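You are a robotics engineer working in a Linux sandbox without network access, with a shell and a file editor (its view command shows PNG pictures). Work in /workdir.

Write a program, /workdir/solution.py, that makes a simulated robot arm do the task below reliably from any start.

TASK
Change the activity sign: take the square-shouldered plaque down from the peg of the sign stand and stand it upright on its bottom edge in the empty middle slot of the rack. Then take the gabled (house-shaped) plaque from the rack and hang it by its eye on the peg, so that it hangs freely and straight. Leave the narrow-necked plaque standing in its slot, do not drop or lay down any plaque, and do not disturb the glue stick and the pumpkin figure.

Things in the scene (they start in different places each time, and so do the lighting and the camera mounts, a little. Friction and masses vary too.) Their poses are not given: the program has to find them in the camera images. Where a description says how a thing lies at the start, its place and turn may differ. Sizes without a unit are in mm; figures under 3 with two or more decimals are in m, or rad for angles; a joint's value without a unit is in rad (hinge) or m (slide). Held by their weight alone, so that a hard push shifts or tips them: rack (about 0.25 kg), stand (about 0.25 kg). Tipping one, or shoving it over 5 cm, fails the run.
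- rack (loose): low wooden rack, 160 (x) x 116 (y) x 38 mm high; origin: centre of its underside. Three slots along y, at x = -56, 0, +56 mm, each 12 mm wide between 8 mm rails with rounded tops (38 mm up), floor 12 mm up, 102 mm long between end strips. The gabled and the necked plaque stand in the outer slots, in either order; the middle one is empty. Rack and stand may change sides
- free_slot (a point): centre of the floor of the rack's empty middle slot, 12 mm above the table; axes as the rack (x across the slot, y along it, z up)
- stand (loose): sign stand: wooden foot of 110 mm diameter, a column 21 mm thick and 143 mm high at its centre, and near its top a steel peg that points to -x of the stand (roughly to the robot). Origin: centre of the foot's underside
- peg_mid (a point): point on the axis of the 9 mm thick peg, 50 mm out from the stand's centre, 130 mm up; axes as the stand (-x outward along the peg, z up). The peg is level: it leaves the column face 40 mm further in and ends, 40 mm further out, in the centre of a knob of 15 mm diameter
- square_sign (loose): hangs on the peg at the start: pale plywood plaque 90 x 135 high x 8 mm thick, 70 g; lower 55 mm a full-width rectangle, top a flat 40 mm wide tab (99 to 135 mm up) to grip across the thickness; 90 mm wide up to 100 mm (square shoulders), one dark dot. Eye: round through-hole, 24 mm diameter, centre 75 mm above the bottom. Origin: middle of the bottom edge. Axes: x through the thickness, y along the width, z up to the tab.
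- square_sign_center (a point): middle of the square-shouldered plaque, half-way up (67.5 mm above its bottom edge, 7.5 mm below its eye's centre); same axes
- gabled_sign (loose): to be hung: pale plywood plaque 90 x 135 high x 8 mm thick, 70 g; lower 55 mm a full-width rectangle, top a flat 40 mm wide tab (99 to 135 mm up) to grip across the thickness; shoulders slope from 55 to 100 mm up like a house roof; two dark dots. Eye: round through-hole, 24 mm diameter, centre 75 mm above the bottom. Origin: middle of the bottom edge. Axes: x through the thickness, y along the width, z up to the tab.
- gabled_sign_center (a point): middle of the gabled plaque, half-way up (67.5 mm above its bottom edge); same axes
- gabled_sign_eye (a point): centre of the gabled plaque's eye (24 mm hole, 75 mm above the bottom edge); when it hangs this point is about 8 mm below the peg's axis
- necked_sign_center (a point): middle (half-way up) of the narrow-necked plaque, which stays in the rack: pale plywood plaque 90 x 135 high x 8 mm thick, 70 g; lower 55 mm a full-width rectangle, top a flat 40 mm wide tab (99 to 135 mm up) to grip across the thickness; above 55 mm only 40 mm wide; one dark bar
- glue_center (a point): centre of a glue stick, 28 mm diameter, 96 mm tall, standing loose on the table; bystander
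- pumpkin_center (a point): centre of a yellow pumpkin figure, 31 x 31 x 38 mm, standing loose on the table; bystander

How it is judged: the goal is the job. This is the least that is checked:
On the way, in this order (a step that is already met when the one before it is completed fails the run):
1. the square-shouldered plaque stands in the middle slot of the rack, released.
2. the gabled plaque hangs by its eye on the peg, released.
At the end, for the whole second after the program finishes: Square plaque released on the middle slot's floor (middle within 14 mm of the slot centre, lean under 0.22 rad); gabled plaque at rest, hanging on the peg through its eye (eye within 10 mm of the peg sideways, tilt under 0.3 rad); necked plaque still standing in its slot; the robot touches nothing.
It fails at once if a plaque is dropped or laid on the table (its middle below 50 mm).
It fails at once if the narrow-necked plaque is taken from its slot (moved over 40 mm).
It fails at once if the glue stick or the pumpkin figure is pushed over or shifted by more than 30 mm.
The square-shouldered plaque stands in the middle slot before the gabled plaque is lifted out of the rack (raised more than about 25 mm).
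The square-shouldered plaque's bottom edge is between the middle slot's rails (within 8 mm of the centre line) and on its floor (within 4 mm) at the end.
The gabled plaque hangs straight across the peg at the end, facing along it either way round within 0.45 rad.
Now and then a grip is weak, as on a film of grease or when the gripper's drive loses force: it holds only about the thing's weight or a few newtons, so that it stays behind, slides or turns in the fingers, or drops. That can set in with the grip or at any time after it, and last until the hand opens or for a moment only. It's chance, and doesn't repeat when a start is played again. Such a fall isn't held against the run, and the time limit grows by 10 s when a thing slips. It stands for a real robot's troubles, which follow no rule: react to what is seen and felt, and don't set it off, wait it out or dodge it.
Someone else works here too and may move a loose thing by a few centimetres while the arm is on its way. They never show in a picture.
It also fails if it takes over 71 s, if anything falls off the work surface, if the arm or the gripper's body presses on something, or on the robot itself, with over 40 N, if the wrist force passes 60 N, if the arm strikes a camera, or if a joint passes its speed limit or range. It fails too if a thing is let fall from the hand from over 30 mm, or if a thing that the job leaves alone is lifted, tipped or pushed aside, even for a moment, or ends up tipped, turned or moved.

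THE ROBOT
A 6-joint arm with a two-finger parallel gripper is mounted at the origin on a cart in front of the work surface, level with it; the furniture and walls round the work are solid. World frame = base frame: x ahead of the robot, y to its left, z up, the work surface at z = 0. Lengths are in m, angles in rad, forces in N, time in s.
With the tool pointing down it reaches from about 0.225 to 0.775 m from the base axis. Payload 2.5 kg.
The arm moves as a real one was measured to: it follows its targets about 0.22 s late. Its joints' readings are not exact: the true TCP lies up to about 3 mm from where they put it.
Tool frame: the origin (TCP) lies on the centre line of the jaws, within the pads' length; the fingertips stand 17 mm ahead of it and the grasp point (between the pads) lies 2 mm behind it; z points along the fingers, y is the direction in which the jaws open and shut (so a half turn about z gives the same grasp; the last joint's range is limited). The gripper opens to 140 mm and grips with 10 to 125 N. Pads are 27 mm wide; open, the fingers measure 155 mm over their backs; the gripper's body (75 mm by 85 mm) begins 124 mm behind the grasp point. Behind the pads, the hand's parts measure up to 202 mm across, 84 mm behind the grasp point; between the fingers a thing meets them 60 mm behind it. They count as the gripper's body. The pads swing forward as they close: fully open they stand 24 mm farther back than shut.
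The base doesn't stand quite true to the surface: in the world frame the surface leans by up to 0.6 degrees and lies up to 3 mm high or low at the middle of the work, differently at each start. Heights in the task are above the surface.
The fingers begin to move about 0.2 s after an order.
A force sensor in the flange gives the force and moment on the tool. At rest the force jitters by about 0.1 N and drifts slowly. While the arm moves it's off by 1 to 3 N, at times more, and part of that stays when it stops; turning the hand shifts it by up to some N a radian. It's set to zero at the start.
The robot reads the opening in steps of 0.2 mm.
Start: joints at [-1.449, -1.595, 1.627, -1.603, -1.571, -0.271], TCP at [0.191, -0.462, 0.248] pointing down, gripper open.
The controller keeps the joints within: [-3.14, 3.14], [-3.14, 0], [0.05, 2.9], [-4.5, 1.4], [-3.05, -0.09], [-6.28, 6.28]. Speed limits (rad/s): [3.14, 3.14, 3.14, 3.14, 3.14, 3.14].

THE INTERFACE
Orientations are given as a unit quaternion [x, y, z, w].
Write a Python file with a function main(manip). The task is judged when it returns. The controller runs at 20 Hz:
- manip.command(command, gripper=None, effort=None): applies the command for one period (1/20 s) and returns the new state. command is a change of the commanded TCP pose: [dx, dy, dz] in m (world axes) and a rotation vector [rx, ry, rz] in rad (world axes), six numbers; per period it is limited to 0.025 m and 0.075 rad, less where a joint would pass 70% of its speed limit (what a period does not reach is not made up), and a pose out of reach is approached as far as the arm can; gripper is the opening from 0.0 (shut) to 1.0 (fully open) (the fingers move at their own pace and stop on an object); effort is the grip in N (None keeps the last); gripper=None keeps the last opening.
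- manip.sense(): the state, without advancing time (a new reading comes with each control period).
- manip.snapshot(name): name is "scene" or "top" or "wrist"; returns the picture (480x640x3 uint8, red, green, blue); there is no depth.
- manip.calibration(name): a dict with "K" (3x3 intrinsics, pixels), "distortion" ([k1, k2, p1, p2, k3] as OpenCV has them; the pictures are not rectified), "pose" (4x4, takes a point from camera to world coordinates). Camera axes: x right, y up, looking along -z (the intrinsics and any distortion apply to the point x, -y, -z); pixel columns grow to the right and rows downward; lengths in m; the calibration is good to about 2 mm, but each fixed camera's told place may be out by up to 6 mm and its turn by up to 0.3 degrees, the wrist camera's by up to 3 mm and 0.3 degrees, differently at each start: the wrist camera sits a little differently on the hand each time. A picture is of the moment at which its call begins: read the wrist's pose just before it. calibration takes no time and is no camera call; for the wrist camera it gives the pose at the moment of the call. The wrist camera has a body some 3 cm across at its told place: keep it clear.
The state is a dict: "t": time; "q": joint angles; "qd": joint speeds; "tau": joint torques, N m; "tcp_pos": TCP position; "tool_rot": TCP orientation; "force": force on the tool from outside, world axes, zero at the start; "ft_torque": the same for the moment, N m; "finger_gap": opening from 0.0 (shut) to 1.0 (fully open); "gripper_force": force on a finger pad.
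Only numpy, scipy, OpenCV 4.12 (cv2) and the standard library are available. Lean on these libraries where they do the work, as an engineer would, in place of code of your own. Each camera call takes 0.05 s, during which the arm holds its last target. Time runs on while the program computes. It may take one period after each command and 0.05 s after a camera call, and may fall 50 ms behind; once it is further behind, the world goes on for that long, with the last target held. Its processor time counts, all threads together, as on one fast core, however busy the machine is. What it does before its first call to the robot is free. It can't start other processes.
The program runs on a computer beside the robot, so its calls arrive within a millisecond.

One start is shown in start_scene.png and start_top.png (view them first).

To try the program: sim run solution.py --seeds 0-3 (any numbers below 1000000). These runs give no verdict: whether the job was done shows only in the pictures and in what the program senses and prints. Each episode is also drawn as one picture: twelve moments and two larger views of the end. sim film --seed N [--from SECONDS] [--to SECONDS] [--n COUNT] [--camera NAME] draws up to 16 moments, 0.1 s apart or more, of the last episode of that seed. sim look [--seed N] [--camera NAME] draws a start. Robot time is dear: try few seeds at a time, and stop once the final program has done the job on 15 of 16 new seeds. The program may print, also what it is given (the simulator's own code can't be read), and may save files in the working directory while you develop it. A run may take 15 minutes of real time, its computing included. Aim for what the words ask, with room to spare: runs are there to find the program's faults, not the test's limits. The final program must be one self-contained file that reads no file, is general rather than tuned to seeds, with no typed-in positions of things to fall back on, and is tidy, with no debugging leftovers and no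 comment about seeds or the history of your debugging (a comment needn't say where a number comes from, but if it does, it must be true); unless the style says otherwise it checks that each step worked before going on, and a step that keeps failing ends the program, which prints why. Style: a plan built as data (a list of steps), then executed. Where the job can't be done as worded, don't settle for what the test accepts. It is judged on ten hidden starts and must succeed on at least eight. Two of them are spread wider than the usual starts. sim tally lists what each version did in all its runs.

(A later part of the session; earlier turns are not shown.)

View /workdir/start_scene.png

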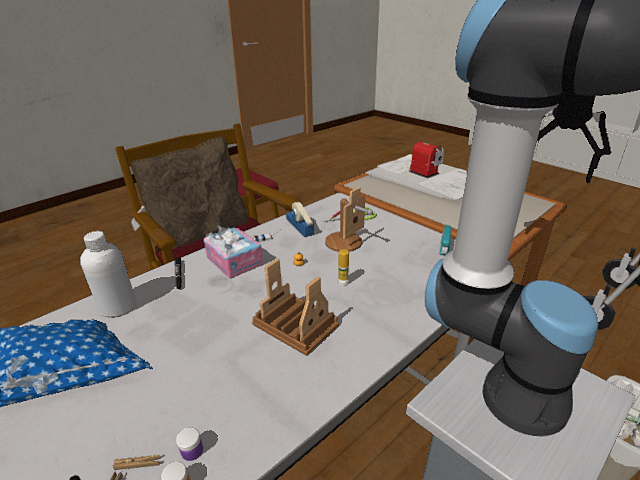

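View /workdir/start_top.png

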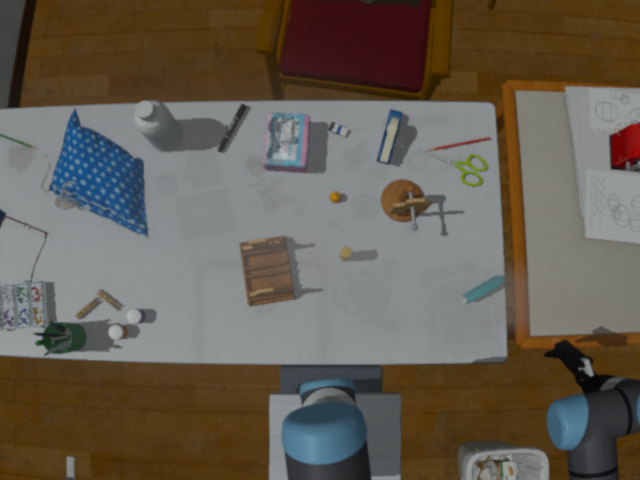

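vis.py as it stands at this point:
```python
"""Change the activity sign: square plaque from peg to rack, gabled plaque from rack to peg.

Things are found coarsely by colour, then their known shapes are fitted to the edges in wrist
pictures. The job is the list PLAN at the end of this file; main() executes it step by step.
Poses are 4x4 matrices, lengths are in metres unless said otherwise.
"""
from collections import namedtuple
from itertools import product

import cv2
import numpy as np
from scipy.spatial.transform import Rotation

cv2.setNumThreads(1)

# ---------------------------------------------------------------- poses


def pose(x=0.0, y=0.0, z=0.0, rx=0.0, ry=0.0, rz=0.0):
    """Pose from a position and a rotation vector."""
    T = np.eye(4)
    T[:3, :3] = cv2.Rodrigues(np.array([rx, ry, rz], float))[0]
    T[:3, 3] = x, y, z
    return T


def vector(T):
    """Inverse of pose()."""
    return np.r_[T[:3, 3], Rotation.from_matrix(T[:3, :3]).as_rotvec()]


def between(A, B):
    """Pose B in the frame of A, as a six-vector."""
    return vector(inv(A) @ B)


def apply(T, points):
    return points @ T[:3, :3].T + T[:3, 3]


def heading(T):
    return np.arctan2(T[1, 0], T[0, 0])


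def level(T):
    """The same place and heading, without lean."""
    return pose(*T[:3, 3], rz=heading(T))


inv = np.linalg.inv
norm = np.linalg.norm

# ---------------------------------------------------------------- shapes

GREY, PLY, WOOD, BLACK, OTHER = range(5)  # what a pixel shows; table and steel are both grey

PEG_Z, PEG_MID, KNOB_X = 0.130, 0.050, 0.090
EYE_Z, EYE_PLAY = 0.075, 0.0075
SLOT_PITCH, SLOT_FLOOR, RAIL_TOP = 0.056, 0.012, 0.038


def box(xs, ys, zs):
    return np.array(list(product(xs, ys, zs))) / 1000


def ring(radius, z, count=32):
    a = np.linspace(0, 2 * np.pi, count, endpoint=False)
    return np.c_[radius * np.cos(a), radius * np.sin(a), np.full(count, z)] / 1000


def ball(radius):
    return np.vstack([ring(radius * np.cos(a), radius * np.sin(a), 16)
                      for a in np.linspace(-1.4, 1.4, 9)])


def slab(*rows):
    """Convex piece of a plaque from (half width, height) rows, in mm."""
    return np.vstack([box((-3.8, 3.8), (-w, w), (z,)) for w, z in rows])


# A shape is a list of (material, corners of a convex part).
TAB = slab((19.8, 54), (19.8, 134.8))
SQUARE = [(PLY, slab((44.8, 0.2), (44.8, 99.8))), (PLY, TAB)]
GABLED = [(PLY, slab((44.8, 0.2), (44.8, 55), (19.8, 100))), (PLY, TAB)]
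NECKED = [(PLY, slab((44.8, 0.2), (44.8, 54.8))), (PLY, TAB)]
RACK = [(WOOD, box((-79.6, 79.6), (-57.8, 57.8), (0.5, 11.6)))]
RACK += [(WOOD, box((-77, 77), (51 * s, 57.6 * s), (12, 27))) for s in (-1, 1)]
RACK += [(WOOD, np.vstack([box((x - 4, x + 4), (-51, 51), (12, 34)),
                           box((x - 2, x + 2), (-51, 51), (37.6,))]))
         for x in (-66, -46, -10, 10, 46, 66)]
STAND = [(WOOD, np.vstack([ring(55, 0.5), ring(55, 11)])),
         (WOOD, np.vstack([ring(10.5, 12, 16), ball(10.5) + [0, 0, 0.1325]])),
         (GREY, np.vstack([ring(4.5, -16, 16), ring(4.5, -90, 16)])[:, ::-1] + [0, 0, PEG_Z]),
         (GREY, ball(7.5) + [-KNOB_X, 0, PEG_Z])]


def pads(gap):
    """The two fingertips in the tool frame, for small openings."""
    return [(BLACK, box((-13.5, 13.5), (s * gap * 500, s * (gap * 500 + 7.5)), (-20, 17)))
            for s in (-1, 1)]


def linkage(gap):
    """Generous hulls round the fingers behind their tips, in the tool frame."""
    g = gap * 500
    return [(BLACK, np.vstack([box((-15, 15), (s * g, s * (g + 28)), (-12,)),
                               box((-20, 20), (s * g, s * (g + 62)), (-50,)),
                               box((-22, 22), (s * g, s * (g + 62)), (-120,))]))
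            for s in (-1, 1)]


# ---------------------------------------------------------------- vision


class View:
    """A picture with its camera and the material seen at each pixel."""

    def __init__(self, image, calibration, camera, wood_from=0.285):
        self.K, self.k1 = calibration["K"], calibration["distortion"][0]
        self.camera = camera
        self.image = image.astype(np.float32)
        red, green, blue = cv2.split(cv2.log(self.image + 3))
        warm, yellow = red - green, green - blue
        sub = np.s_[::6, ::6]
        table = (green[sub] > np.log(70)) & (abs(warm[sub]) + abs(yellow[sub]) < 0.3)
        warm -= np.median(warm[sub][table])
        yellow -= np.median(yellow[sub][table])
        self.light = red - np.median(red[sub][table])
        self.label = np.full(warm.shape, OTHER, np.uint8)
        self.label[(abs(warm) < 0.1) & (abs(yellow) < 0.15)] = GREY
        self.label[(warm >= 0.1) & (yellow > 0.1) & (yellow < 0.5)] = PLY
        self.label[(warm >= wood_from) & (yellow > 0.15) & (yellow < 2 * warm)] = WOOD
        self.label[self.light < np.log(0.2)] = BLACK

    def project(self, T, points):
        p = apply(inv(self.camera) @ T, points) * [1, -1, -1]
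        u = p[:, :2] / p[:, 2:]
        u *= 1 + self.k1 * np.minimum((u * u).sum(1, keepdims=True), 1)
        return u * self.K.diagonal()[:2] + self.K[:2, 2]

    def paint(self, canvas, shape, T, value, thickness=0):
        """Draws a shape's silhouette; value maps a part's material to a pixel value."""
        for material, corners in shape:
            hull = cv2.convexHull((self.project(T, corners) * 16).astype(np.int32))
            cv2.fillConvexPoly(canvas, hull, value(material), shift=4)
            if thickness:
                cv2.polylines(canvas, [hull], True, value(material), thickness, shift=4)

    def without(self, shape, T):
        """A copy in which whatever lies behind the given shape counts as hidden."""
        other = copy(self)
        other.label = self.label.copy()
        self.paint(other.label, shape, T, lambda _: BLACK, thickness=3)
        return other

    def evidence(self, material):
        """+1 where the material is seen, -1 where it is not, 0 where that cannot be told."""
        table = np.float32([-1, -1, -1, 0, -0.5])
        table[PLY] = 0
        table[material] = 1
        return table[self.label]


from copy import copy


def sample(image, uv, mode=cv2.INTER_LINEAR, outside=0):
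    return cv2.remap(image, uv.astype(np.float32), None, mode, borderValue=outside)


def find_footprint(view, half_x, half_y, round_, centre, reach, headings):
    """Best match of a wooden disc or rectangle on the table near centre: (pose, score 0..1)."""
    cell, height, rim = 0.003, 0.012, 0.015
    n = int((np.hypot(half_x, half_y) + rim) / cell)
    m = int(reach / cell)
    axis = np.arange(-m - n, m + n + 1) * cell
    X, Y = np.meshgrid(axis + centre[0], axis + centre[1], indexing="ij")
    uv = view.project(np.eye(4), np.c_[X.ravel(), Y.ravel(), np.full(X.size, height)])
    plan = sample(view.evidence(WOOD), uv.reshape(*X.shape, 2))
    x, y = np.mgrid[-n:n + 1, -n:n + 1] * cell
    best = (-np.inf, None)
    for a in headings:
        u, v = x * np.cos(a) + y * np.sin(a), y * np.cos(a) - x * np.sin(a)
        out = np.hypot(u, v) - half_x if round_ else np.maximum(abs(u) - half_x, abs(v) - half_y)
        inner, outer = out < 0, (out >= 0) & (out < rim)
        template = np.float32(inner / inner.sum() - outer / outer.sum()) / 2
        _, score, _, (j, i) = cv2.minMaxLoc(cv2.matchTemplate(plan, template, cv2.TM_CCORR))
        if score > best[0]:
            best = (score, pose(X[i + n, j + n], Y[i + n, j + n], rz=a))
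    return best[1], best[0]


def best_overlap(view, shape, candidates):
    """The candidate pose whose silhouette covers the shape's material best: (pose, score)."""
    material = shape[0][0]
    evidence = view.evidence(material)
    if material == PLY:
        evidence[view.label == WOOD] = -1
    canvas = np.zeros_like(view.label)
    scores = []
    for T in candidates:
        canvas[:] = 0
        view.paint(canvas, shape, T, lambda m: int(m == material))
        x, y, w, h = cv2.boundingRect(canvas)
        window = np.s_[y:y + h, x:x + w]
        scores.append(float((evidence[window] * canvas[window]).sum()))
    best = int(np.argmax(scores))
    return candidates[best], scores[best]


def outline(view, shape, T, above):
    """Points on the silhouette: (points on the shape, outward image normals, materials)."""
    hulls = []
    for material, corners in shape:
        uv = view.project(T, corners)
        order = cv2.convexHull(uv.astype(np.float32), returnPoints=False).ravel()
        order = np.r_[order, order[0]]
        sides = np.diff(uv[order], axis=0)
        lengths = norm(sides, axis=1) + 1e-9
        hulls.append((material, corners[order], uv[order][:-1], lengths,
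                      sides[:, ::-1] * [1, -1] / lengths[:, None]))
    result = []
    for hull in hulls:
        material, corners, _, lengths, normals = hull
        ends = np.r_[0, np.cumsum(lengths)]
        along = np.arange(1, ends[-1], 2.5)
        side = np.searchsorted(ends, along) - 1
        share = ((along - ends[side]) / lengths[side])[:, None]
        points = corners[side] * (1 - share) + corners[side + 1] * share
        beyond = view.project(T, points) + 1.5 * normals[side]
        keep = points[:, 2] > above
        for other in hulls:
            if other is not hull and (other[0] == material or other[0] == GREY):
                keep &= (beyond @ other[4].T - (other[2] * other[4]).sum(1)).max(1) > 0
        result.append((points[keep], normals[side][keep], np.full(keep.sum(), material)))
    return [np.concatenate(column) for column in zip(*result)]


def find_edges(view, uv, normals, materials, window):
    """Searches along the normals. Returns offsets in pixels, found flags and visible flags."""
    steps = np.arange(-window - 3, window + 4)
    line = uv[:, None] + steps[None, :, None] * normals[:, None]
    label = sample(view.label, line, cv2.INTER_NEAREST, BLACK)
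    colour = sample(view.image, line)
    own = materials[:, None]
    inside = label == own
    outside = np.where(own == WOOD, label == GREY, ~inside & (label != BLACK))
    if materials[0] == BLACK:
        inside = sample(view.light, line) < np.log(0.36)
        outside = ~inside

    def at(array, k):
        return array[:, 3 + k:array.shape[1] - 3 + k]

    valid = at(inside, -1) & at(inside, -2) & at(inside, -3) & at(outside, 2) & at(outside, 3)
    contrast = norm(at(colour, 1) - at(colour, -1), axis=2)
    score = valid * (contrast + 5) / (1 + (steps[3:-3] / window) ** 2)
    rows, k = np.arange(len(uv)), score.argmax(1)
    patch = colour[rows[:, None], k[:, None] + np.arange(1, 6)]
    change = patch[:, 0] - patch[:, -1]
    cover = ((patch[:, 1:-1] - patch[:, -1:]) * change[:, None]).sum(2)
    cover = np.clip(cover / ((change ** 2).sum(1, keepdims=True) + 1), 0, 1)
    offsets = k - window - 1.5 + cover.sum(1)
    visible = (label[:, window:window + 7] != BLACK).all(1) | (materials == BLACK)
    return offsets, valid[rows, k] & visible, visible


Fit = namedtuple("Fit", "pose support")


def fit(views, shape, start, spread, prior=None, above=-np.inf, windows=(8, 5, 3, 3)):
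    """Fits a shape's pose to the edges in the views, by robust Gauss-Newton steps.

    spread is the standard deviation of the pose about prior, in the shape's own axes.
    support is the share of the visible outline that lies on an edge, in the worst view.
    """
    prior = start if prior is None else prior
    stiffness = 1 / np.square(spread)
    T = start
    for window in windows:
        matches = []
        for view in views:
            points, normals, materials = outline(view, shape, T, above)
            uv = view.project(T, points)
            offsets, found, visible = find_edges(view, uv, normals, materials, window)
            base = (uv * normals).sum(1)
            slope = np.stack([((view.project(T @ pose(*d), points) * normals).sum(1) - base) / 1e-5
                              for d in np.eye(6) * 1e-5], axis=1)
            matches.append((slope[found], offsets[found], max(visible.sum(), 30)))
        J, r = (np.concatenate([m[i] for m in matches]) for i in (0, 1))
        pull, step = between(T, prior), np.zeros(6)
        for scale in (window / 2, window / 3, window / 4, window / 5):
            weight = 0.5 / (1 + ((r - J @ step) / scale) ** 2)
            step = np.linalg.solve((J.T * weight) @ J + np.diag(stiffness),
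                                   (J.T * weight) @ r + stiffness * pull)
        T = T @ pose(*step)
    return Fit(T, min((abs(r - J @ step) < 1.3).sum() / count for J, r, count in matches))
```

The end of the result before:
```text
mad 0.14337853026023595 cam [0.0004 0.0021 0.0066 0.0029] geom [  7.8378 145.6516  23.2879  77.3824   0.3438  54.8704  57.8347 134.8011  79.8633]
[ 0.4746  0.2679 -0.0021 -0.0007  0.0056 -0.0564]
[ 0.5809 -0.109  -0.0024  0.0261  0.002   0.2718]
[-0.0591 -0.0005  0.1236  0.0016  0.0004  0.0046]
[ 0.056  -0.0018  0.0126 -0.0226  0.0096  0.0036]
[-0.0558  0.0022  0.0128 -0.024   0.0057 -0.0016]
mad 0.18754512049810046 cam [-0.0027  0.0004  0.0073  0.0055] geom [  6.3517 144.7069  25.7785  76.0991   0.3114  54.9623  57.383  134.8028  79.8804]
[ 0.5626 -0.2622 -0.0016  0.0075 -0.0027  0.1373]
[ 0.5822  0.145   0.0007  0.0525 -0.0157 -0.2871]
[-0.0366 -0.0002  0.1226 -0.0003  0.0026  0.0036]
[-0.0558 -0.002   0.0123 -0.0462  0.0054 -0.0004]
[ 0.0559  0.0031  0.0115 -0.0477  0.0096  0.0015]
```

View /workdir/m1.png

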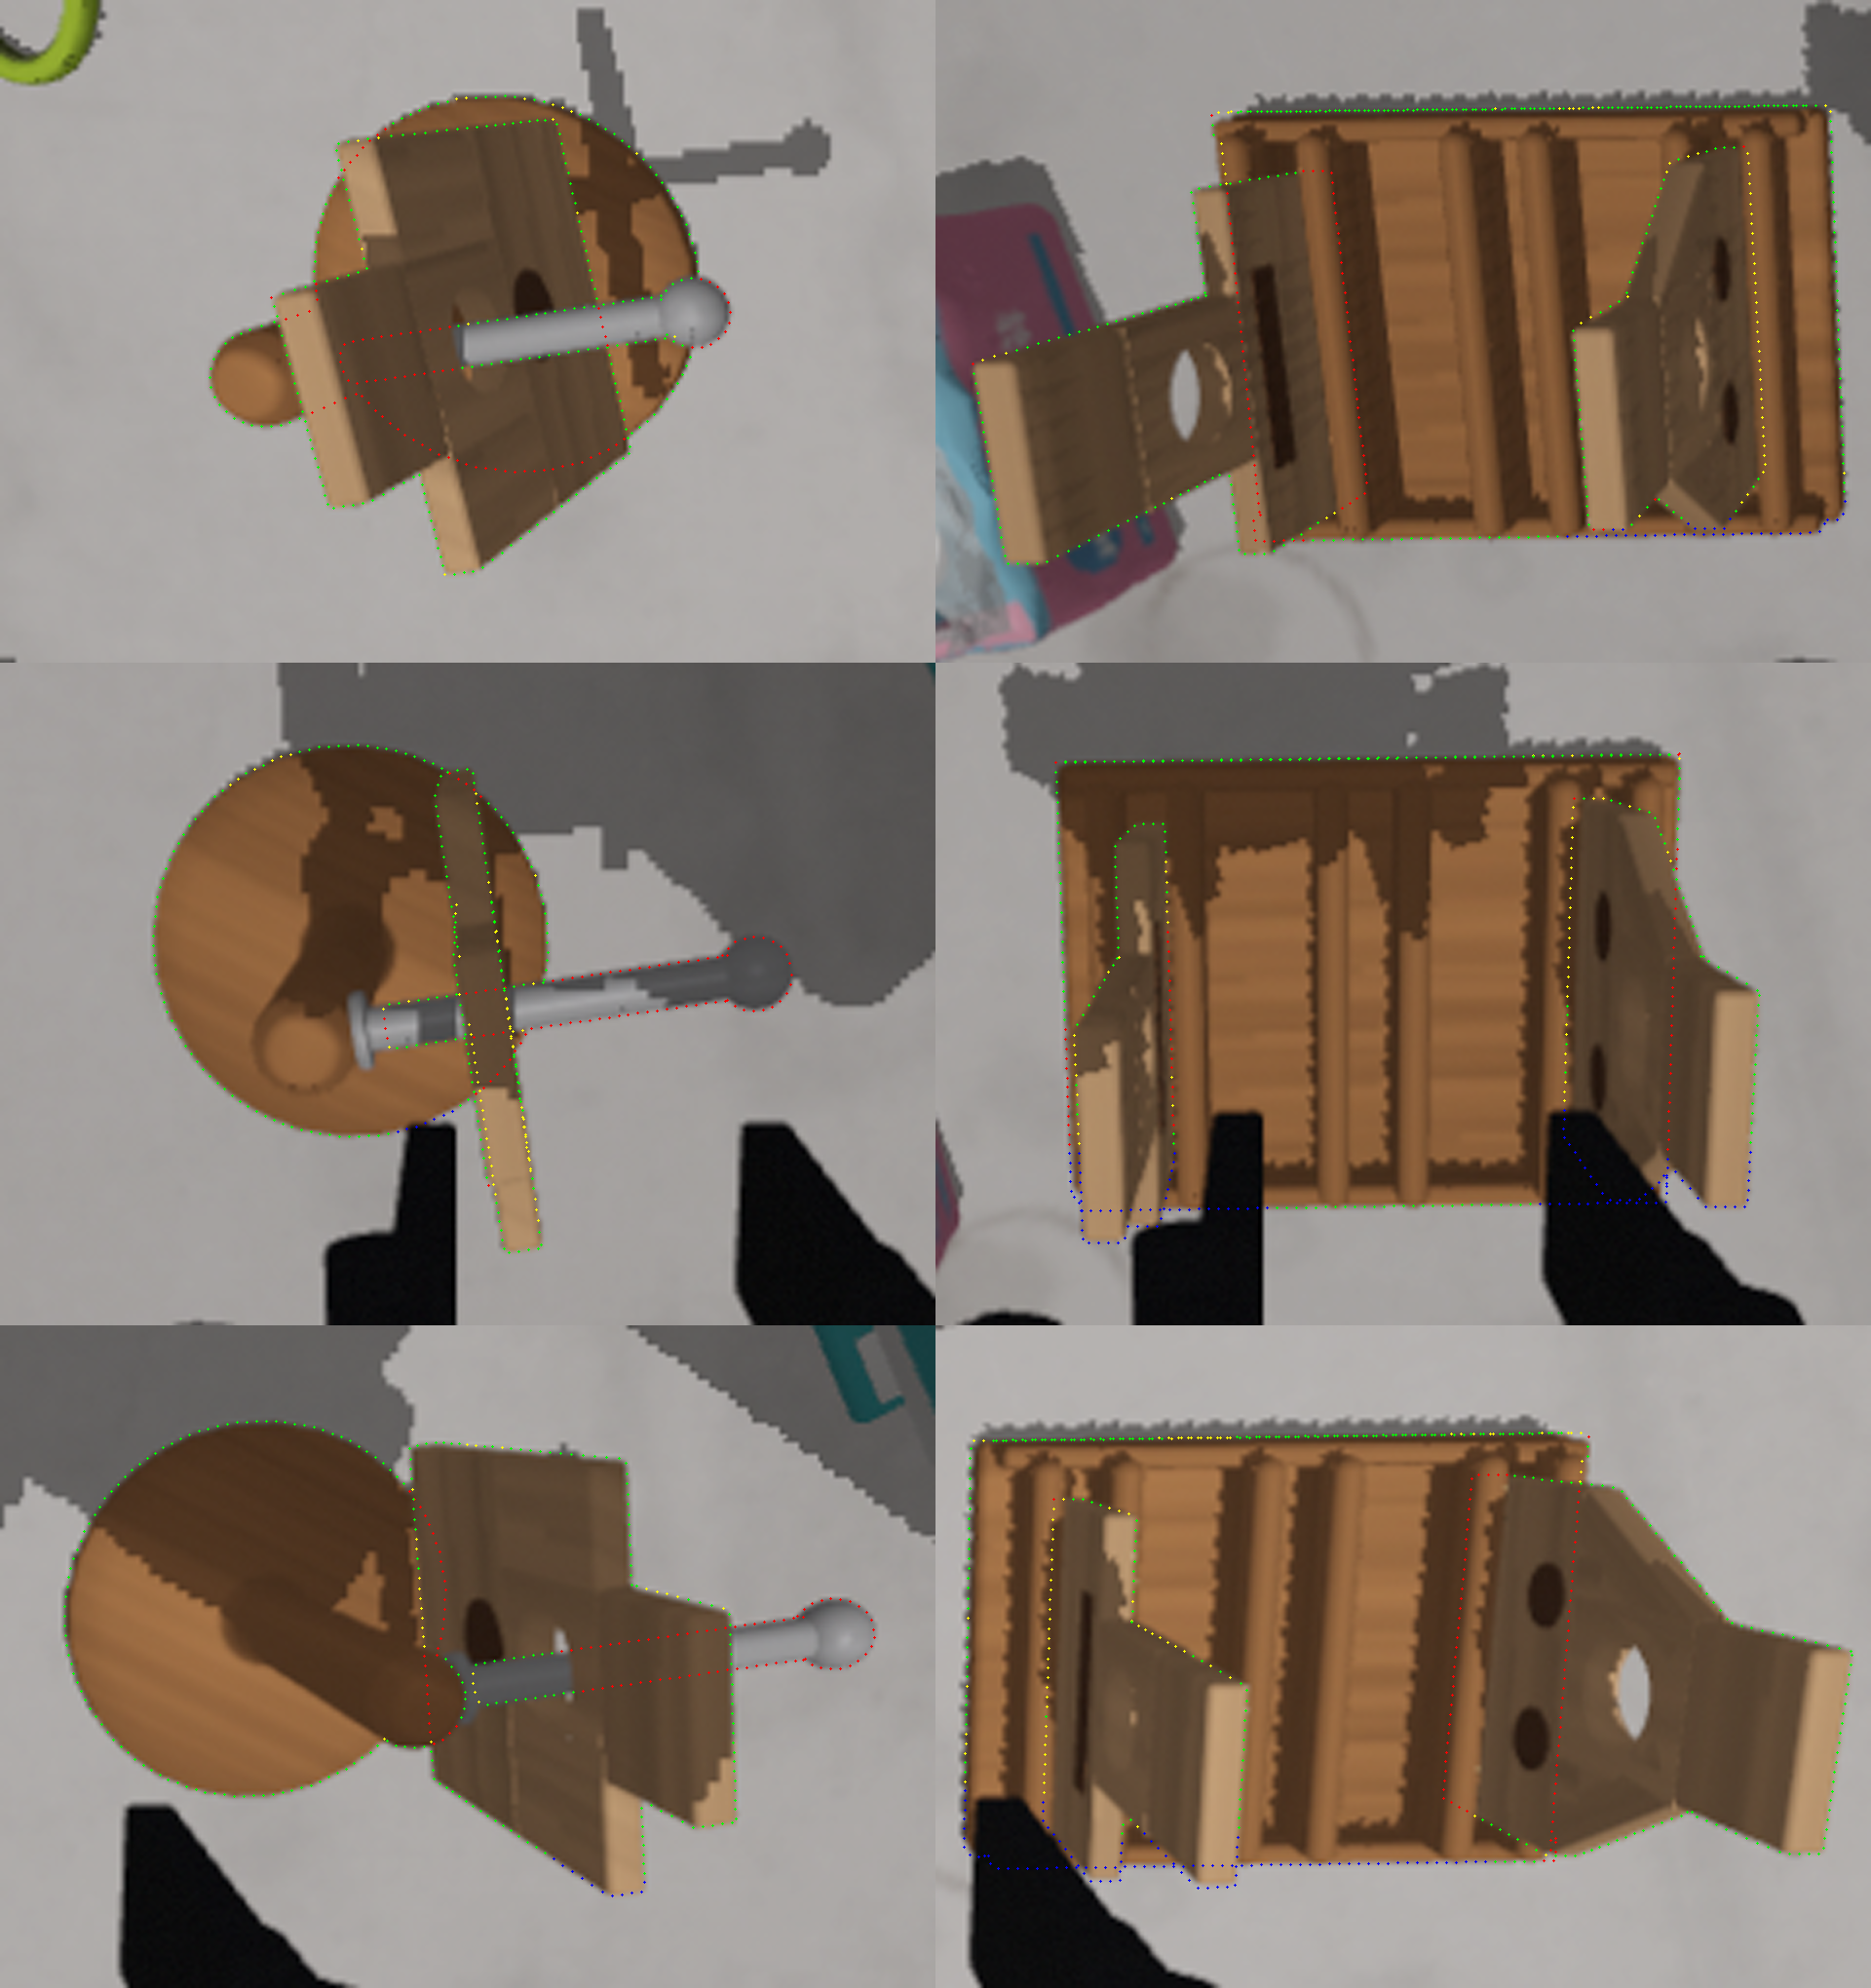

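```bash
cd /workdir; python3 - <<'E'
s=open('vis.py').read()
s=s.replace("from copy import copy\n\n\n","").replace("from collections import namedtuple\n","from collections import namedtuple\nfrom copy import copy\n")
s=s.replace("(-3.8, 3.8)","(-3.7, 3.7)").replace("44.8","44.7").replace("19.8","19.7")
s=s.replace("box((-79.6, 79.6), (-57.8, 57.8), (0.5, 11.6))","box((-79.8, 79.8), (-57.7, 57.7), (0.5, 11.6))").replace("(51 * s, 57.6 * s), (12, 27)","(51 * s, 57.4 * s), (12, 24)")
s=s.replace("ring(55, 0.5), ring(55, 11)","ring(54.9, 0.5), ring(54.9, 8)").replace("ring(10.5, 12, 16), ball(10.5) + [0, 0, 0.1325]","ring(10.5, 8), ring(10.5, 138), ring(9, 141.5), ring(6, 143)")
s=s.replace("""    def __init__(self, image, calibration, camera, wood_from=0.285):
        self.K, self.k1 = calibration["K"], calibration["distortion"][0]
        self.camera = camera
""","""    def __init__(self, image, calibration, hand, mount, wood_from=0.285):
        self.K, self.k1 = calibration["K"], calibration["distortion"][0]
        self.hand, self.mount = hand, mount
""").replace("inv(self.camera) @ T","inv(self.hand @ self.mount) @ T")
a=s.index("    patch = colour[");b=s.index("    offsets = k - window")
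s=s[:a]+'''    patch = colour[rows[:, None], k[:, None] + np.arange(1, 6)]
    if materials[0] == BLACK:
        signal = patch.sum(2)
    else:  # zero on the outer material, lit or shaded, so that shadows do not shift the edge
        outer = np.where(own == GREY, patch[:, 0], patch[:, -1]) + 1e-3
        signal = patch[..., 0] - patch[..., 1] * outer[:, :1] / outer[:, 1:2]
    change = signal[:, :1] - signal[:, -1:]
    cover = np.clip((signal[:, 1:-1] - signal[:, -1:]) * change / (change ** 2 + 0.1), 0, 1)
'''+s[b:]
a=s.index("Fit = namedtuple")
s=s[:a]+'''Fit = namedtuple("Fit", "pose support turn")
FINGERTIP = pose(0.0135, 0, 0.017)


def fit(views, shape, start, spread, prior=None, above=-np.inf, camera_spread=1e-6):
    """Fits a shape's pose to the edges in the views, by robust Gauss-Newton steps.

    spread is the standard deviation of the pose about prior, in the shape's own axes; only
    points higher than above are used. With camera_spread, a turn of the camera about the
    fingertips is fitted too. support is the share of the visible outline that lies on an
    edge, in the worst view.
    """
    prior = start if prior is None else prior
    stiffness = 1 / np.square(np.r_[spread, [camera_spread] * 3])

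    def turn(angles):
        return FINGERTIP @ pose(0, 0, 0, *angles) @ inv(FINGERTIP)

    def seen(view, x):
        return view.hand @ turn(-x[6:]) @ inv(view.hand) @ prior @ pose(*x[:6])

    x = np.r_[between(prior, start), 0, 0, 0]
    for window in (8, 5, 3, 3):
        matches = []
        for view in views:
            points, normals, materials = outline(view, shape, seen(view, x), above)
            uv = view.project(seen(view, x), points)
            offsets, found, visible = find_edges(view, uv, normals, materials, window)
            slope = np.stack([((view.project(seen(view, x + d), points) - uv) * normals).sum(1)
                              for d in np.eye(9) * 1e-5], axis=1) / 1e-5
            matches.append((slope[found], offsets[found], max(visible.sum(), 30)))
        J, r = (np.concatenate([m[i] for m in matches]) for i in (0, 1))
        step = np.zeros(9)
        for scale in (window / 2, window / 3, window / 4, window / 5):
            weighted = J.T / (1 + ((r - J @ step) / scale) ** 2)
            step = np.linalg.solve(weighted @ J + np.diag(stiffness), weighted @ r - stiffness * x)
        x += step
    support = min((abs(r - J @ step) < 1.3).sum() / count for J, r, count in matches)
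    return Fit(prior @ pose(*x[:6]), support, turn(x[6:]))
'''
open('vis.py','w').write(s)
E
cat > ctl.py <<'E'


# ---------------------------------------------------------------- robot


class Failed(Exception):
    """A step did not work."""


class Dropped(Failed):
    """The plaque has left the fingers."""


def require(condition, reason):
    if not condition:
        raise Failed(reason)


PERIOD = 0.05
FULL_GAP = 0.140
OPEN_GAP = 0.030  # room round a tab, yet narrow enough to pass between neighbouring plaques
GRIP_FORCE = 35.0


class Robot:
    """Straight, smooth moves of the hand, the gripper and the wrist camera."""

    def __init__(self, manip):
        self.manip = manip
        self.state = manip.sense()
        self.target = self.hand
        self.mount = inv(self.hand) @ manip.calibration("wrist")["pose"]
        self.opening, self.effort = OPEN_GAP, GRIP_FORCE
        self.holding = False

    @property
    def hand(self):
        return pose(*self.state["tcp_pos"], *Rotation.from_quat(self.state["tool_rot"]).as_rotvec())

    @property
    def gap(self):
        return self.state["finger_gap"] * FULL_GAP

    def tick(self, T=None):
        """Commands the hand's pose for one period."""
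        T = self.target if T is None else T
        change = np.r_[T[:3, 3] - self.target[:3, 3], vector(T @ inv(self.target))[3:]]
        self.state = self.manip.command(change, gripper=self.opening / FULL_GAP, effort=self.effort)
        self.target = T
        if self.holding and self.gap < 0.004:
            self.holding = False
            raise Dropped("the plaque slid out of the fingers")

    def move(self, goal, speed=0.3, guard=20.0, settle=0.0005):
        """Moves straight to goal; backs off and fails if the force changes by over guard."""
        start, rest = self.target, self.state["force"]
        way = between(start, goal)
        distance, angle = norm(way[:3]), norm(way[3:])
        count = int(max(distance / speed, angle / 0.8, np.sqrt(distance / 0.25), 0.1) / PERIOD) + 1
        trail = [self.hand]
        for i in range(1, count + 1 + (20 if settle else 0)):
            u = min(i / count, 1)
            self.tick(start @ pose(*way * u * u * (3 - 2 * u)))
            trail.append(self.hand)
            if norm(self.state["force"] - rest) > guard:
                self.jump(trail[max(len(trail) - 5, 0)])
                raise Failed("the hand met something on its way")
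            error = between(self.hand, goal)
            if u == 1 and settle and norm(error[:3]) < settle and norm(error[3:]) < 6 * settle:
                return
        if settle and norm(error[:3]) > 0.003:
            self.target = self.hand
            raise Failed("the hand did not reach its target")

    def jump(self, goal):
        """Takes the target back to goal as fast as the controller accepts, and waits there."""
        for _ in range(8):
            way = between(self.target, goal)
            self.tick(self.target @ pose(*way / max(1, norm(way[:3]) / 0.02, norm(way[3:]) / 0.06)))

    def touch_down(self, depth, threshold=2.5):
        """Sinks slowly by at most depth; tells whether something carried the hand."""
        self.tick()
        rest = self.state["force"][2]
        goal = pose(z=-depth) @ self.target
        for _ in range(int(depth / 0.0003) + 8):
            self.tick(pose(z=max(-0.0003, goal[2, 3] - self.target[2, 3])) @ self.target)
            if self.state["force"][2] - rest > threshold:
                self.tick(pose(z=self.hand[2, 3] - self.target[2, 3]) @ self.target)
                return True
        return False

    def fingers(self, opening):
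        """Opens or shuts the fingers and waits until they have stopped."""
        self.holding, self.opening = False, opening
        gaps = []
        while len(gaps) < 8 or (np.ptp(gaps[-3:]) > 0.0003 and len(gaps) < 40):
            self.tick()
            gaps.append(self.gap)

    def look(self, hide_fingers=True):
        self.state = self.manip.sense()
        hand, calibration = self.hand, self.manip.calibration("wrist")
        view = View(self.manip.snapshot("wrist"), calibration, hand, self.mount)
        return view.without(pads(self.gap) + linkage(self.gap), hand) if hide_fingers else view

    def look_from_top(self):
        calibration = self.manip.calibration("top")
        return View(self.manip.snapshot("top"), calibration, np.eye(4), calibration["pose"], 0.15)


# ---------------------------------------------------------------- the job

# The hand points down with its jaws across a plaque, and the camera looks along the plaque.
DOWN = np.array([[0, -1, 0, 0], [-1, 0, 0, 0], [0, 0, -1, 0], [0, 0, 0, 1.0]])
GRASP = pose(z=0.120) @ DOWN  # the fingertips stay above the shoulders and the stand's column
TRAVEL_Z = 0.295  # TCP height at which a held plaque clears the other things
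OFF_PEG = 0.112  # distance from the stand's centre at which a plaque is clear of the knob
ON_TABLE = [0.02, 0.02, 0.003, 0.005, 0.005, 0.3]
MOVED = [0.01, 0.01, 0.0003, 0.001, 0.001, 0.1]
IN_SLOT = [0.002, 0.005, 0.003, 0.006, 0.1, 0.02]


def on_peg(out, lift=0.0):
    """Pose of a plaque in the stand's frame, out from its centre and lifted off the peg."""
    return pose(-out, 0, PEG_Z - EYE_Z - EYE_PLAY + lift)


def in_slot(slot, lift=0.0):
    """Pose of an upright plaque in the rack's frame; the slots are -1, 0 and 1."""
    return pose(slot * SLOT_PITCH, 0, SLOT_FLOOR + lift)


def shift(A, B):
    """How far a thing has moved from A to B, its turn taken at a 0.1 m lever."""
    d = between(A, B)
    return max(norm(d[:2]), abs(d[5]) * 0.1)


class Job:
    """What is known of the scene, and the steps that the plan is made of."""

    def __init__(self, robot):
        self.robot = robot
        self.stand = self.rack = None
        self.calibrated = False
        self.gabled_slot = None
        self.shape = None  # the plaque being handled
        self.plaque = None  # its pose in the world before the grip
        self.held = None  # its pose in the tool frame after the grip

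    # ---- moving and looking

    def travel(self, goal, height):
        """Goes to goal at no less than the given height."""
        robot = self.robot
        if robot.target[2, 3] < height - 0.02:
            robot.move(pose(z=height - robot.target[2, 3]) @ robot.target, settle=0)
        if goal[2, 3] < height - 0.02:
            robot.move(pose(z=height - goal[2, 3]) @ goal, settle=0)
        robot.move(goal, settle=0.001)

    def view_from_front(self, thing, back, height):
        """Looks at a thing obliquely, from its robot side."""
        T = level(thing) @ pose(-back) @ DOWN
        T[:2, 3] *= max(1, 0.29 / norm(T[:2, 3]))
        T[2, 3] = height
        self.travel(T, height)
        return self.look()

    def look(self):
        """A wrist picture in which the held plaque counts as hiding what is behind it."""
        view = self.robot.look()
        if self.robot.holding:
            self.check_grip(view)
            return view.without(self.shape, view.hand @ self.held)
        return view

    def carry(self, plaque, **options):
        self.robot.move(plaque @ inv(self.held), **options)

    def check_grip(self, view):
        found = fit([view], self.shape, view.hand @ self.held, [0.001, 0.01, 0.01, 0.1, 0.01, 0.01])
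        print("   grip", between(view.hand @ self.held, found.pose), found.support)

    def spot(self, view, thing, is_stand):
        """The thing's rough pose, wherever near its last place it is now."""
        if is_stand:
            T, score = find_footprint(view, 0.055, 0.055, True, thing[:2, 3], 0.09, [heading(thing)])
        else:
            T, score = find_footprint(view, 0.08, 0.058, False, thing[:2, 3], 0.09,
                                      heading(thing) + np.arange(-0.4, 0.41, 0.05))
        require(score > 0.2, "the stand is not in view" if is_stand else "the rack is not in view")
        return pose(*T[:2, 3], thing[2, 3], rz=heading(T))

    # ---- steps

    def find_things(self):
        view = self.robot.look_from_top()
        ahead, reach = (0.55, 0.0), 0.45
        self.stand, stand_score = find_footprint(view, 0.055, 0.055, True, ahead, reach, [0])
        self.rack, rack_score = find_footprint(view, 0.08, 0.058, False, ahead, reach,
                                               np.arange(-0.8, 0.81, 0.1))
        require(min(stand_score, rack_score) > 0.6, "the rack or the stand is not on the table")

    def find_hanging(self, view, shape):
        """Stand and hanging plaque from one oblique picture."""
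        foot = pose(*self.spot(view, self.stand, True)[:3, 3])
        rough, _ = best_overlap(view, shape, [foot @ pose(rz=a) @ on_peg(out)
                                              for a in np.arange(-0.84, 0.85, 0.07)
                                              for out in np.arange(0.018, 0.085, 0.006)])
        plaque = fit([view], shape, rough, [0.01, 0.01, 0.004, 0.05, 0.05, 0.1])
        self.stand = fit([view], STAND, foot @ pose(rz=heading(plaque.pose)), ON_TABLE).pose
        require(plaque.support > 0.5, "no plaque is seen on the peg")
        return plaque.pose

    def measure_hanging(self, shape):
        robot, self.shape = self.robot, shape
        front = self.view_from_front(self.stand, 0.19, 0.245)
        if not self.calibrated:
            tips = fit([robot.look(hide_fingers=False)], pads(robot.gap), robot.hand,
                       [0.003] * 3 + [1e-6] * 3, above=-0.008)
            require(tips.support > 0.5, "the fingertips are not where they should be seen")
            robot.mount = front.mount = inv(tips.pose) @ robot.hand @ robot.mount
            print("   tips", between(robot.hand, tips.pose), tips.support)
        plaque = self.find_hanging(front, shape)
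        robot.move(level(plaque) @ pose(z=0.055) @ GRASP, settle=0.001)
        above = self.look()
        check = fit([above], shape, plaque, MOVED)
        require(check.support > 0.5 and shift(plaque, check.pose) < 0.005, "the stand has moved")
        both = fit([front, above], shape, plaque, [0.01, 0.01, 0.005, 0.05, 0.05, 0.1],
                   camera_spread=1e-6 if self.calibrated else 0.005)
        require(both.support > 0.5, "the two pictures of the plaque disagree")
        robot.mount = front.mount = above.mount = both.turn @ robot.mount
        self.calibrated, self.plaque = True, both.pose
        self.stand = fit([front, above], STAND, self.stand, ON_TABLE).pose
        eye = between(self.stand, self.plaque @ pose(z=EYE_Z))
        print("   stand", vector(self.stand), "eye", eye, both.support, vector(both.turn)[3:])
        self.stand = self.stand @ pose(z=eye[2] + EYE_PLAY - PEG_Z)

    def grip(self):
        robot = self.robot
        robot.move(self.plaque @ GRASP, speed=0.1, guard=6)
        check = fit([self.look()], self.shape, self.plaque, MOVED, above=0.03)
        print("   pre", between(self.plaque, check.pose), check.support)
        require(check.support > 0.4 and shift(self.plaque, check.pose) < 0.003, "the plaque has moved")
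        self.held = inv(robot.hand) @ self.plaque
        robot.fingers(0.0)
        require(0.006 < robot.gap < 0.011, "the fingers did not close on the tab")
        robot.holding = True
        self.look()

    def take_off_peg(self):
        robot = self.robot
        robot.move(pose(z=EYE_PLAY) @ robot.target, guard=6)
        self.look()
        out = -between(self.stand, self.plaque)[0]
        robot.move(pose(*self.stand[:3, 0] * (out - OFF_PEG)) @ robot.target, speed=0.08, guard=5,
                   settle=0.003)
        self.look()

    def measure_rack(self):
        front = self.view_from_front(self.rack, 0.15, TRAVEL_Z)
        rack = fit([front], RACK, self.spot(front, self.rack, False), ON_TABLE)
        require(rack.support > 0.4, "the rack's outline is not seen")
        self.rack = rack.pose
        matches = {(slot, name): best_overlap(front, shape, [
            self.rack @ in_slot(slot) @ pose(y=y, ry=lean)
            for y in (-0.004, 0, 0.004) for lean in np.arange(-0.18, 0.19, 0.045)])
            for slot in (-1, 1) for name, shape in (("gabled", GABLED), ("necked", NECKED))}
        print("   ", {k: v[1] for k, v in matches.items()})
        self.gabled_slot = max((-1, 1), key=lambda s: matches[s, "gabled"][1] + matches[-s, "necked"][1])
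        self.robot.move(level(self.rack) @ pose(z=0.27) @ DOWN, settle=0.001)
        above = self.look()
        check = fit([above], RACK, self.rack, MOVED)
        require(check.support > 0.4 and shift(self.rack, check.pose) < 0.005, "the rack has moved")
        self.rack = fit([front, above], RACK, self.rack, ON_TABLE).pose
        print("   rack", vector(self.rack), rack.support, check.support)
        for slot, name, shape in ((self.gabled_slot, "gabled", GABLED), (-self.gabled_slot, "necked", NECKED)):
            p = fit([front, above], shape, matches[slot, name][0], IN_SLOT, above=0.03)
            print("   ", name, between(self.rack, p.pose), p.support)
            if name == "gabled":
                self.gabled = inv(self.rack) @ p.pose

    def seat(self, slot):
        self.carry(self.rack @ in_slot(slot, 0.036), speed=0.15, guard=6)
        check = fit([self.look()], RACK, self.rack, MOVED)
        print("   low", between(self.rack, check.pose), check.support)
        require(check.support > 0.4 and shift(self.rack, check.pose) < 0.005, "the rack has moved")
        self.rack = check.pose
        self.carry(self.rack @ in_slot(slot, 0.003), speed=0.04, guard=6)
        touched = self.robot.touch_down(0.007)
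        print("   touch", touched, between(self.rack @ in_slot(slot), self.robot.hand @ self.held))
        require(touched, "the slot's floor was not felt")

    def release(self):
        self.robot.fingers(OPEN_GAP)
        self.robot.move(pose(z=0.055) @ self.robot.target, settle=0.003)
        self.look()

    def measure_gabled(self):
        self.shape = GABLED
        plaque = self.rack @ self.gabled
        self.robot.move(level(plaque) @ pose(z=0.055) @ GRASP, settle=0.001)
        p = fit([self.look()], GABLED, plaque, [0.002, 0.005, 0.0003, 0.003, 0.1, 0.02], above=0.03)
        print("   gabled", between(plaque, p.pose), p.support)
        self.plaque = p.pose

    def take_from_slot(self):
        self.robot.move(pose(z=0.012) @ self.robot.target, guard=6)
        self.look()

    def measure_peg(self):
        front = self.view_from_front(self.stand, 0.19, TRAVEL_Z)
        foot = self.spot(front, self.stand, True)
        rough, _ = best_overlap(front, STAND, [foot @ pose(rz=a) for a in np.arange(-0.5, 0.51, 0.05)])
        stand = fit([front], STAND, rough, MOVED)
        print("   front", between(self.stand, rough), between(self.stand, stand.pose), stand.support)
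        self.carry(stand.pose @ on_peg(OFF_PEG, EYE_PLAY), speed=0.2, guard=6)
        near = self.look()
        check = fit([near], STAND, stand.pose, MOVED)
        print("   near", between(self.stand, check.pose), check.support)
        both = fit([front, near], STAND, stand.pose, ON_TABLE)
        print("   both", between(self.stand, both.pose), both.support)
        self.stand = check.pose

    def hang(self):
        self.carry(self.stand @ on_peg(OFF_PEG, EYE_PLAY), guard=6)
        self.carry(self.stand @ on_peg(0.085, EYE_PLAY), speed=0.04, guard=5)
        check = fit([self.look()], STAND, self.stand, MOVED)
        print("   in", between(self.stand, check.pose), check.support)
        self.carry(self.stand @ on_peg(PEG_MID, EYE_PLAY), speed=0.06, guard=5, settle=0)
        self.carry(self.stand @ on_peg(PEG_MID, 0.003), guard=5)
        touched = self.robot.touch_down(0.007, 2)
        print("   touch", touched, between(self.stand @ on_peg(PEG_MID), self.robot.hand @ self.held))

    def check_hanging(self):
        p = self.find_hanging(self.view_from_front(self.stand, 0.19, 0.245), GABLED)
        print("   eye", between(self.stand, p @ pose(z=EYE_Z)))


def main(manip):
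    np.set_printoptions(precision=4, suppress=True, linewidth=200)
    job = Job(Robot(manip))
    for f, *a in [(Job.find_things,), (Job.measure_hanging, SQUARE), (Job.grip,), (Job.take_off_peg,), (Job.measure_rack,), (Job.seat, 0), (Job.release,),
                  (Job.measure_gabled,), (Job.grip,), (Job.take_from_slot,), (Job.measure_peg,), (Job.hang,), (Job.release,), (Job.check_hanging,)]:
        print("%.1f" % job.robot.state["t"], f.__name__)
        f(job, *a)
E
cat > rec.py <<'E'


import pickle, traceback
_main = main
class Rec:
    def __init__(s, m): s.m, s.D, s.L = m, [], []
    def sense(s): return s.m.sense()
    def calibration(s, n): return s.m.calibration(n)
    def command(s, c, gripper=None, effort=None):
        st = s.m.command(c, gripper=gripper, effort=effort)
        s.L.append(np.r_[st['t'], st['tcp_pos'], st['force'], st['finger_gap'] * 140, st['gripper_force'], st['ft_torque']]); return st
    def snapshot(s, n):
        st, cal = s.m.sense(), s.m.calibration(n); im = s.m.snapshot(n)
        s.D.append(dict(tag='%.1f' % st['t'], cam=n, s=st, cal=cal, img=im)); return im
def main(m):
    np.set_printoptions(precision=4, suppress=True, linewidth=200)
    r = Rec(m)
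    try: _main(r)
    except Exception: print(traceback.format_exc())
    name = 'd/r_%d.pk' % (int(r.D[0]['img'][::40, ::40].sum()) % 100000)
    print(name, 'end %.1f' % m.sense()['t']); pickle.dump((r.D, np.array(r.L)), open(name, 'wb'))
E
cat vis.py ctl.py rec.py > dev.py; sim run dev.py --seeds 0-2
```

```text
seed 0: ran (29.75 s)
  peaks (forces smoothed over 0.04 s; joint_speed as a share of its limit): {'wrist_N': 7.48, 'joint_speed': 0.43}
  printed:
    0.0 find_things
    0.0 measure_hanging
       tips [-0.0032  0.001  -0.0011 -0.      0.     -0.    ] 1.0
       stand [ 0.5629 -0.2629  0.0003  0.0051 -0.0073  0.1387] eye [-0.0362 -0.0005  0.1244 -0.001   0.0022  0.0044] 0.8547008547008547 [-0.0031  0.0018  0.0056]
    2.9 grip
       pre [-0.     -0.0003 -0.0001 -0.      0.0002  0.0011] 1.0
       grip [ 0.0004 -0.0004  0.001  -0.0053 -0.0032  0.0004] 0.8833333333333333
    4.5 take_off_peg
       grip [ 0.0004 -0.0003  0.0006 -0.0052 -0.0029 -0.0004] 0.9
       grip [ 0.0003 -0.0003  0.0004 -0.0063 -0.0026 -0.0008] 0.8852459016393442
    6.3 measure_rack
       grip [ 0.      0.0001  0.0001 -0.0031 -0.0009  0.0029] 0.9661016949152542
        {(-1, 'gabled'): 1523.0, (-1, 'necked'): 1475.0, (1, 'gabled'): 1757.5, (1, 'necked'): 2092.5}
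       grip [ 0.0001 -0.0001 -0.0012 -0.0081 -0.002   0.0004] 0.8833333333333333
       rack [ 0.5825  0.1444  0.0026  0.0045 -0.0001 -0.2868] 0.7360594795539034 0.7553648068669528
        gabled [-0.0566 -0.0029  0.0131 -0.0015 -0.0003 -0.0007] 0.9615384615384616
        necked [ 0.0557  0.0021  0.0132 -0.0012 -0.002  -0.0001] 0.9090909090909091
    10.4 seat
       grip [ 0.0005 -0.0004  0.0017 -0.002  -0.0023 -0.0008] 0.8852459016393442
       low [-0.0004 -0.0004 -0.0002  0.0003 -0.     -0.0013] 0.7894736842105263
       touch True [ 0.0003  0.      0.0013  0.0001 -0.0008 -0.    ]
    13.4 release
    14.7 measure_gabled
       gabled [ 0.0002  0.0004 -0.      0.0006  0.0019  0.0013] 0.9836065573770492
    15.6 grip
       pre [ 0.0001  0.     -0.      0.0001 -0.      0.0023] 0.9746835443037974
       grip [ 0.0007 -0.0003  0.0016 -0.0057 -0.006  -0.0039] 0.8688524590163934
    17.2 take_from_slot
       grip [ 0.0007 -0.0004  0.0023 -0.0084 -0.0058 -0.0046] 0.8666666666666667
    17.9 measure_peg
       grip [ 0.0004  0.0001  0.0011 -0.005  -0.0047  0.0014] 0.9661016949152542
       front [-0.003   0.0004  0.     -0.0045  0.0077 -0.    ] [-0.0003 -0.0001 -0.0002 -0.0041  0.0076  0.0108] 0.8059701492537313
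       grip [ 0.0006 -0.0001  0.0009 -0.0087 -0.0063 -0.0025] 0.8688524590163934
       near [-0.0001 -0.0002 -0.0006 -0.0033  0.0075  0.0157] 0.7655502392344498
       both [ 0.0007  0.0003 -0.0036  0.0003  0.0009 -0.0065] 0.8405797101449275
    22.1 hang
       grip [ 0.0006 -0.0001  0.0011 -0.0066 -0.0062 -0.0026] 0.8524590163934426
       in [-0.0001  0.0001 -0.0002  0.0002 -0.0003 -0.0001] 0.8366013071895425
       touch True [ 0.0001 -0.0001 -0.0009 -0.0003 -0.0002  0.    ]
    25.6 release
    26.9 check_hanging
       eye [-0.05   -0.0011  0.1262  0.0045  0.0014  0.0168]
    d/r_59941.pk end 28.4
seed 1: ran (30.8 s)
  peaks (forces smoothed over 0.04 s; joint_speed as a share of its limit): {'wrist_N': 6.27, 'joint_speed': 0.63}
  printed:
    0.0 find_things
    0.0 measure_hanging
       tips [-0.0029 -0.0017 -0.0002  0.      0.     -0.    ] 0.9245283018867925
       stand [ 0.4743  0.2684 -0.0012  0.002   0.005  -0.0584] eye [-0.0592 -0.0006  0.1249 -0.0013  0.0047  0.0065] 0.9090909090909091 [-0.0041  0.0006  0.0054]
    4.2 grip
       pre [ 0.0003 -0.0003 -0.     -0.     -0.0001  0.0012] 1.0
       grip [ 0.0001 -0.0002  0.0009 -0.0034 -0.0015 -0.0006] 1.0
    5.8 take_off_peg
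       grip [ 0.0002 -0.0002  0.0007 -0.0055 -0.0017 -0.0013] 1.0
       grip [ 0.0002 -0.0002  0.0011 -0.0036 -0.002  -0.0024] 1.0
    7.3 measure_rack
       grip [ 0.0001 -0.0002 -0.0001 -0.007  -0.002  -0.0009] 1.0
        {(-1, 'gabled'): 1601.0, (-1, 'necked'): 1726.0, (1, 'gabled'): 2747.5, (1, 'necked'): 2429.5}
       grip [ 0.0001 -0.0002 -0.001  -0.0055 -0.0011 -0.001 ] 0.9666666666666667
       rack [ 0.5805 -0.1088 -0.0015  0.0059  0.0034  0.2709] 0.7211895910780669 0.7544642857142857
        gabled [ 0.056  -0.0019  0.0126 -0.0035  0.0076  0.0024] 0.9130434782608695
        necked [-0.0566  0.0012  0.0144 -0.0048  0.0076  0.002 ] 0.9387755102040817
    11.3 seat
       grip [-0.     -0.0003 -0.0002 -0.0063 -0.0004  0.001 ] 0.9016393442622951
       low [-0.     -0.0006 -0.      0.0002  0.     -0.0014] 0.8114035087719298
       touch True [ 0.0003 -0.0001  0.0016 -0.0004 -0.0006  0.0001]
    14.3 release
    15.6 measure_gabled
       gabled [-0.0003  0.0006 -0.      0.0001 -0.0003 -0.0035] 0.9661016949152542
    16.5 grip
       pre [ 0.0002  0.     -0.      0.0001 -0.0001  0.0021] 0.9753086419753086
       grip [ 0.0001 -0.0008  0.0012 -0.0114 -0.0038 -0.0009] 0.8709677419354839
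    18.1 take_from_slot
       grip [ 0.0001 -0.0008  0.0015 -0.0129 -0.0025 -0.0039] 0.9047619047619048
    18.8 measure_peg
       grip [-0.0001 -0.0006  0.0001 -0.0136 -0.0028 -0.0022] 0.9838709677419355
       front [-0.003  -0.0002 -0.     -0.0019 -0.005   0.    ] [-0.0006 -0.0002 -0.0002 -0.0016 -0.0049  0.0076] 0.855
       grip [-0.0001 -0.0006  0.0005 -0.0098 -0.002  -0.0028] 1.0
       near [ 0.0003 -0.0001 -0.0005 -0.0007 -0.0045  0.0062] 0.7853658536585366
       both [ 0.001   0.0004 -0.0038 -0.0003  0.0003 -0.0009] 0.8431372549019608
    23.1 hang
       grip [-0.0001 -0.0006  0.0009 -0.008  -0.0017 -0.0028] 1.0
       in [-0.0001  0.0001 -0.0002  0.0002  0.0003  0.003 ] 0.8859060402684564
       touch True [ 0.0001  0.     -0.001   0.0001 -0.0002  0.    ]
    26.6 release
    27.9 check_hanging
       eye [-0.0519 -0.0011  0.1272  0.0046  0.0067  0.0024]
    d/r_55320.pk end 29.5
seed 2: ran (30.6 s)
  peaks (forces smoothed over 0.04 s; joint_speed as a share of its limit): {'wrist_N': 4.74, 'joint_speed': 0.42}
  printed:
    0.0 find_things
    0.0 measure_hanging
       tips [-0.0036  0.001  -0.0003 -0.     -0.     -0.    ] 0.9811320754716981
       stand [ 0.6083 -0.2098 -0.0055  0.0082 -0.0032 -0.2805] eye [-0.0435 -0.0009  0.1254 -0.0004  0.005   0.0196] 0.8793103448275862 [-0.0032  0.0001  0.0009]
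    3.0 grip
       pre [ 0.0004 -0.0001 -0.     -0.      0.0001  0.0001] 1.0
       grip [ 0.     -0.0003 -0.0001 -0.0061 -0.0005 -0.0006] 0.8688524590163934
    4.6 take_off_peg
       grip [-0.     -0.0003 -0.0006 -0.0057 -0.0003 -0.0002] 0.8666666666666667
       grip [-0.0002 -0.0003 -0.0007 -0.0065  0.0013  0.0003] 0.9166666666666666
    6.4 measure_rack
       grip [-0.0002 -0.0003 -0.0005 -0.0065  0.0012  0.0012] 0.9333333333333333
        {(-1, 'gabled'): 1245.0, (-1, 'necked'): 1350.0, (1, 'gabled'): 2552.0, (1, 'necked'): 2256.5}
       grip [-0.0005 -0.     -0.0021 -0.0065  0.0033  0.0008] 0.8852459016393442
       rack [ 0.5705  0.2802 -0.0011  0.005   0.0014 -0.2415] 0.7089552238805971 0.7510729613733905
        gabled [ 0.0561  0.0033  0.0102  0.      0.0127 -0.0003] 0.9148936170212766
        necked [-0.0568  0.0004  0.0142  0.0015  0.0053  0.001 ] 0.8947368421052632
    10.7 seat
       grip [ 0.0001 -0.0004 -0.0004 -0.0071 -0.0004 -0.0002] 0.8688524590163934
       low [ 0.0004 -0.0005 -0.0001  0.0002  0.     -0.0008] 0.8558951965065502
       touch True [ 0.0002  0.      0.0015  0.0001 -0.0004 -0.    ]
    13.6 release
    14.8 measure_gabled
       gabled [-0.0009  0.0007  0.      0.0003 -0.009   0.003 ] 0.9333333333333333
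    15.8 grip
       pre [ 0.0002  0.0006  0.      0.      0.0001 -0.001 ] 0.9873417721518988
       grip [ 0.0001 -0.0012  0.0015 -0.0121 -0.0036 -0.0026] 0.8571428571428571
    17.4 take_from_slot
       grip [ 0.0001 -0.0012  0.0013 -0.0136 -0.004  -0.002 ] 0.8888888888888888
    18.1 measure_peg
       grip [-0.0002 -0.0008  0.0014 -0.0115 -0.0022 -0.0002] 0.8548387096774194
       front [-0.0029 -0.0008  0.     -0.0085  0.0021 -0.    ] [-0.0009 -0.0004 -0.0002 -0.0078  0.0021  0.0281] 0.8040201005025126
       grip [-0.0002 -0.0007  0.001  -0.0104 -0.002  -0.0014] 0.8709677419354839
       near [ 0.0002 -0.0004 -0.0006 -0.0067  0.0021  0.0298] 0.7630331753554502
       both [ 0.0009  0.0003 -0.0037 -0.0016  0.0023  0.0099] 0.8413461538461539
    22.3 hang
       grip [-0.0002 -0.0007  0.001  -0.0105 -0.0023 -0.0016] 0.8387096774193549
       in [-0.0001  0.0002 -0.0002  0.0004 -0.0001  0.0023] 0.8562091503267973
       touch True [ 0.0001 -0.     -0.0037 -0.0001 -0.0003  0.    ]
    26.4 release
    27.6 check_hanging
       eye [-0.0518 -0.0018  0.1275  0.0317  0.0044  0.0128]
    d/r_59425.pk end 29.3
seed 0 drawn, picture: /workdir/pics/film_6_0.png
seed 1 drawn, picture: /workdir/pics/film_6_1.png
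seed 2 drawn, picture: /workdir/pics/film_6_2.png
3 run
```

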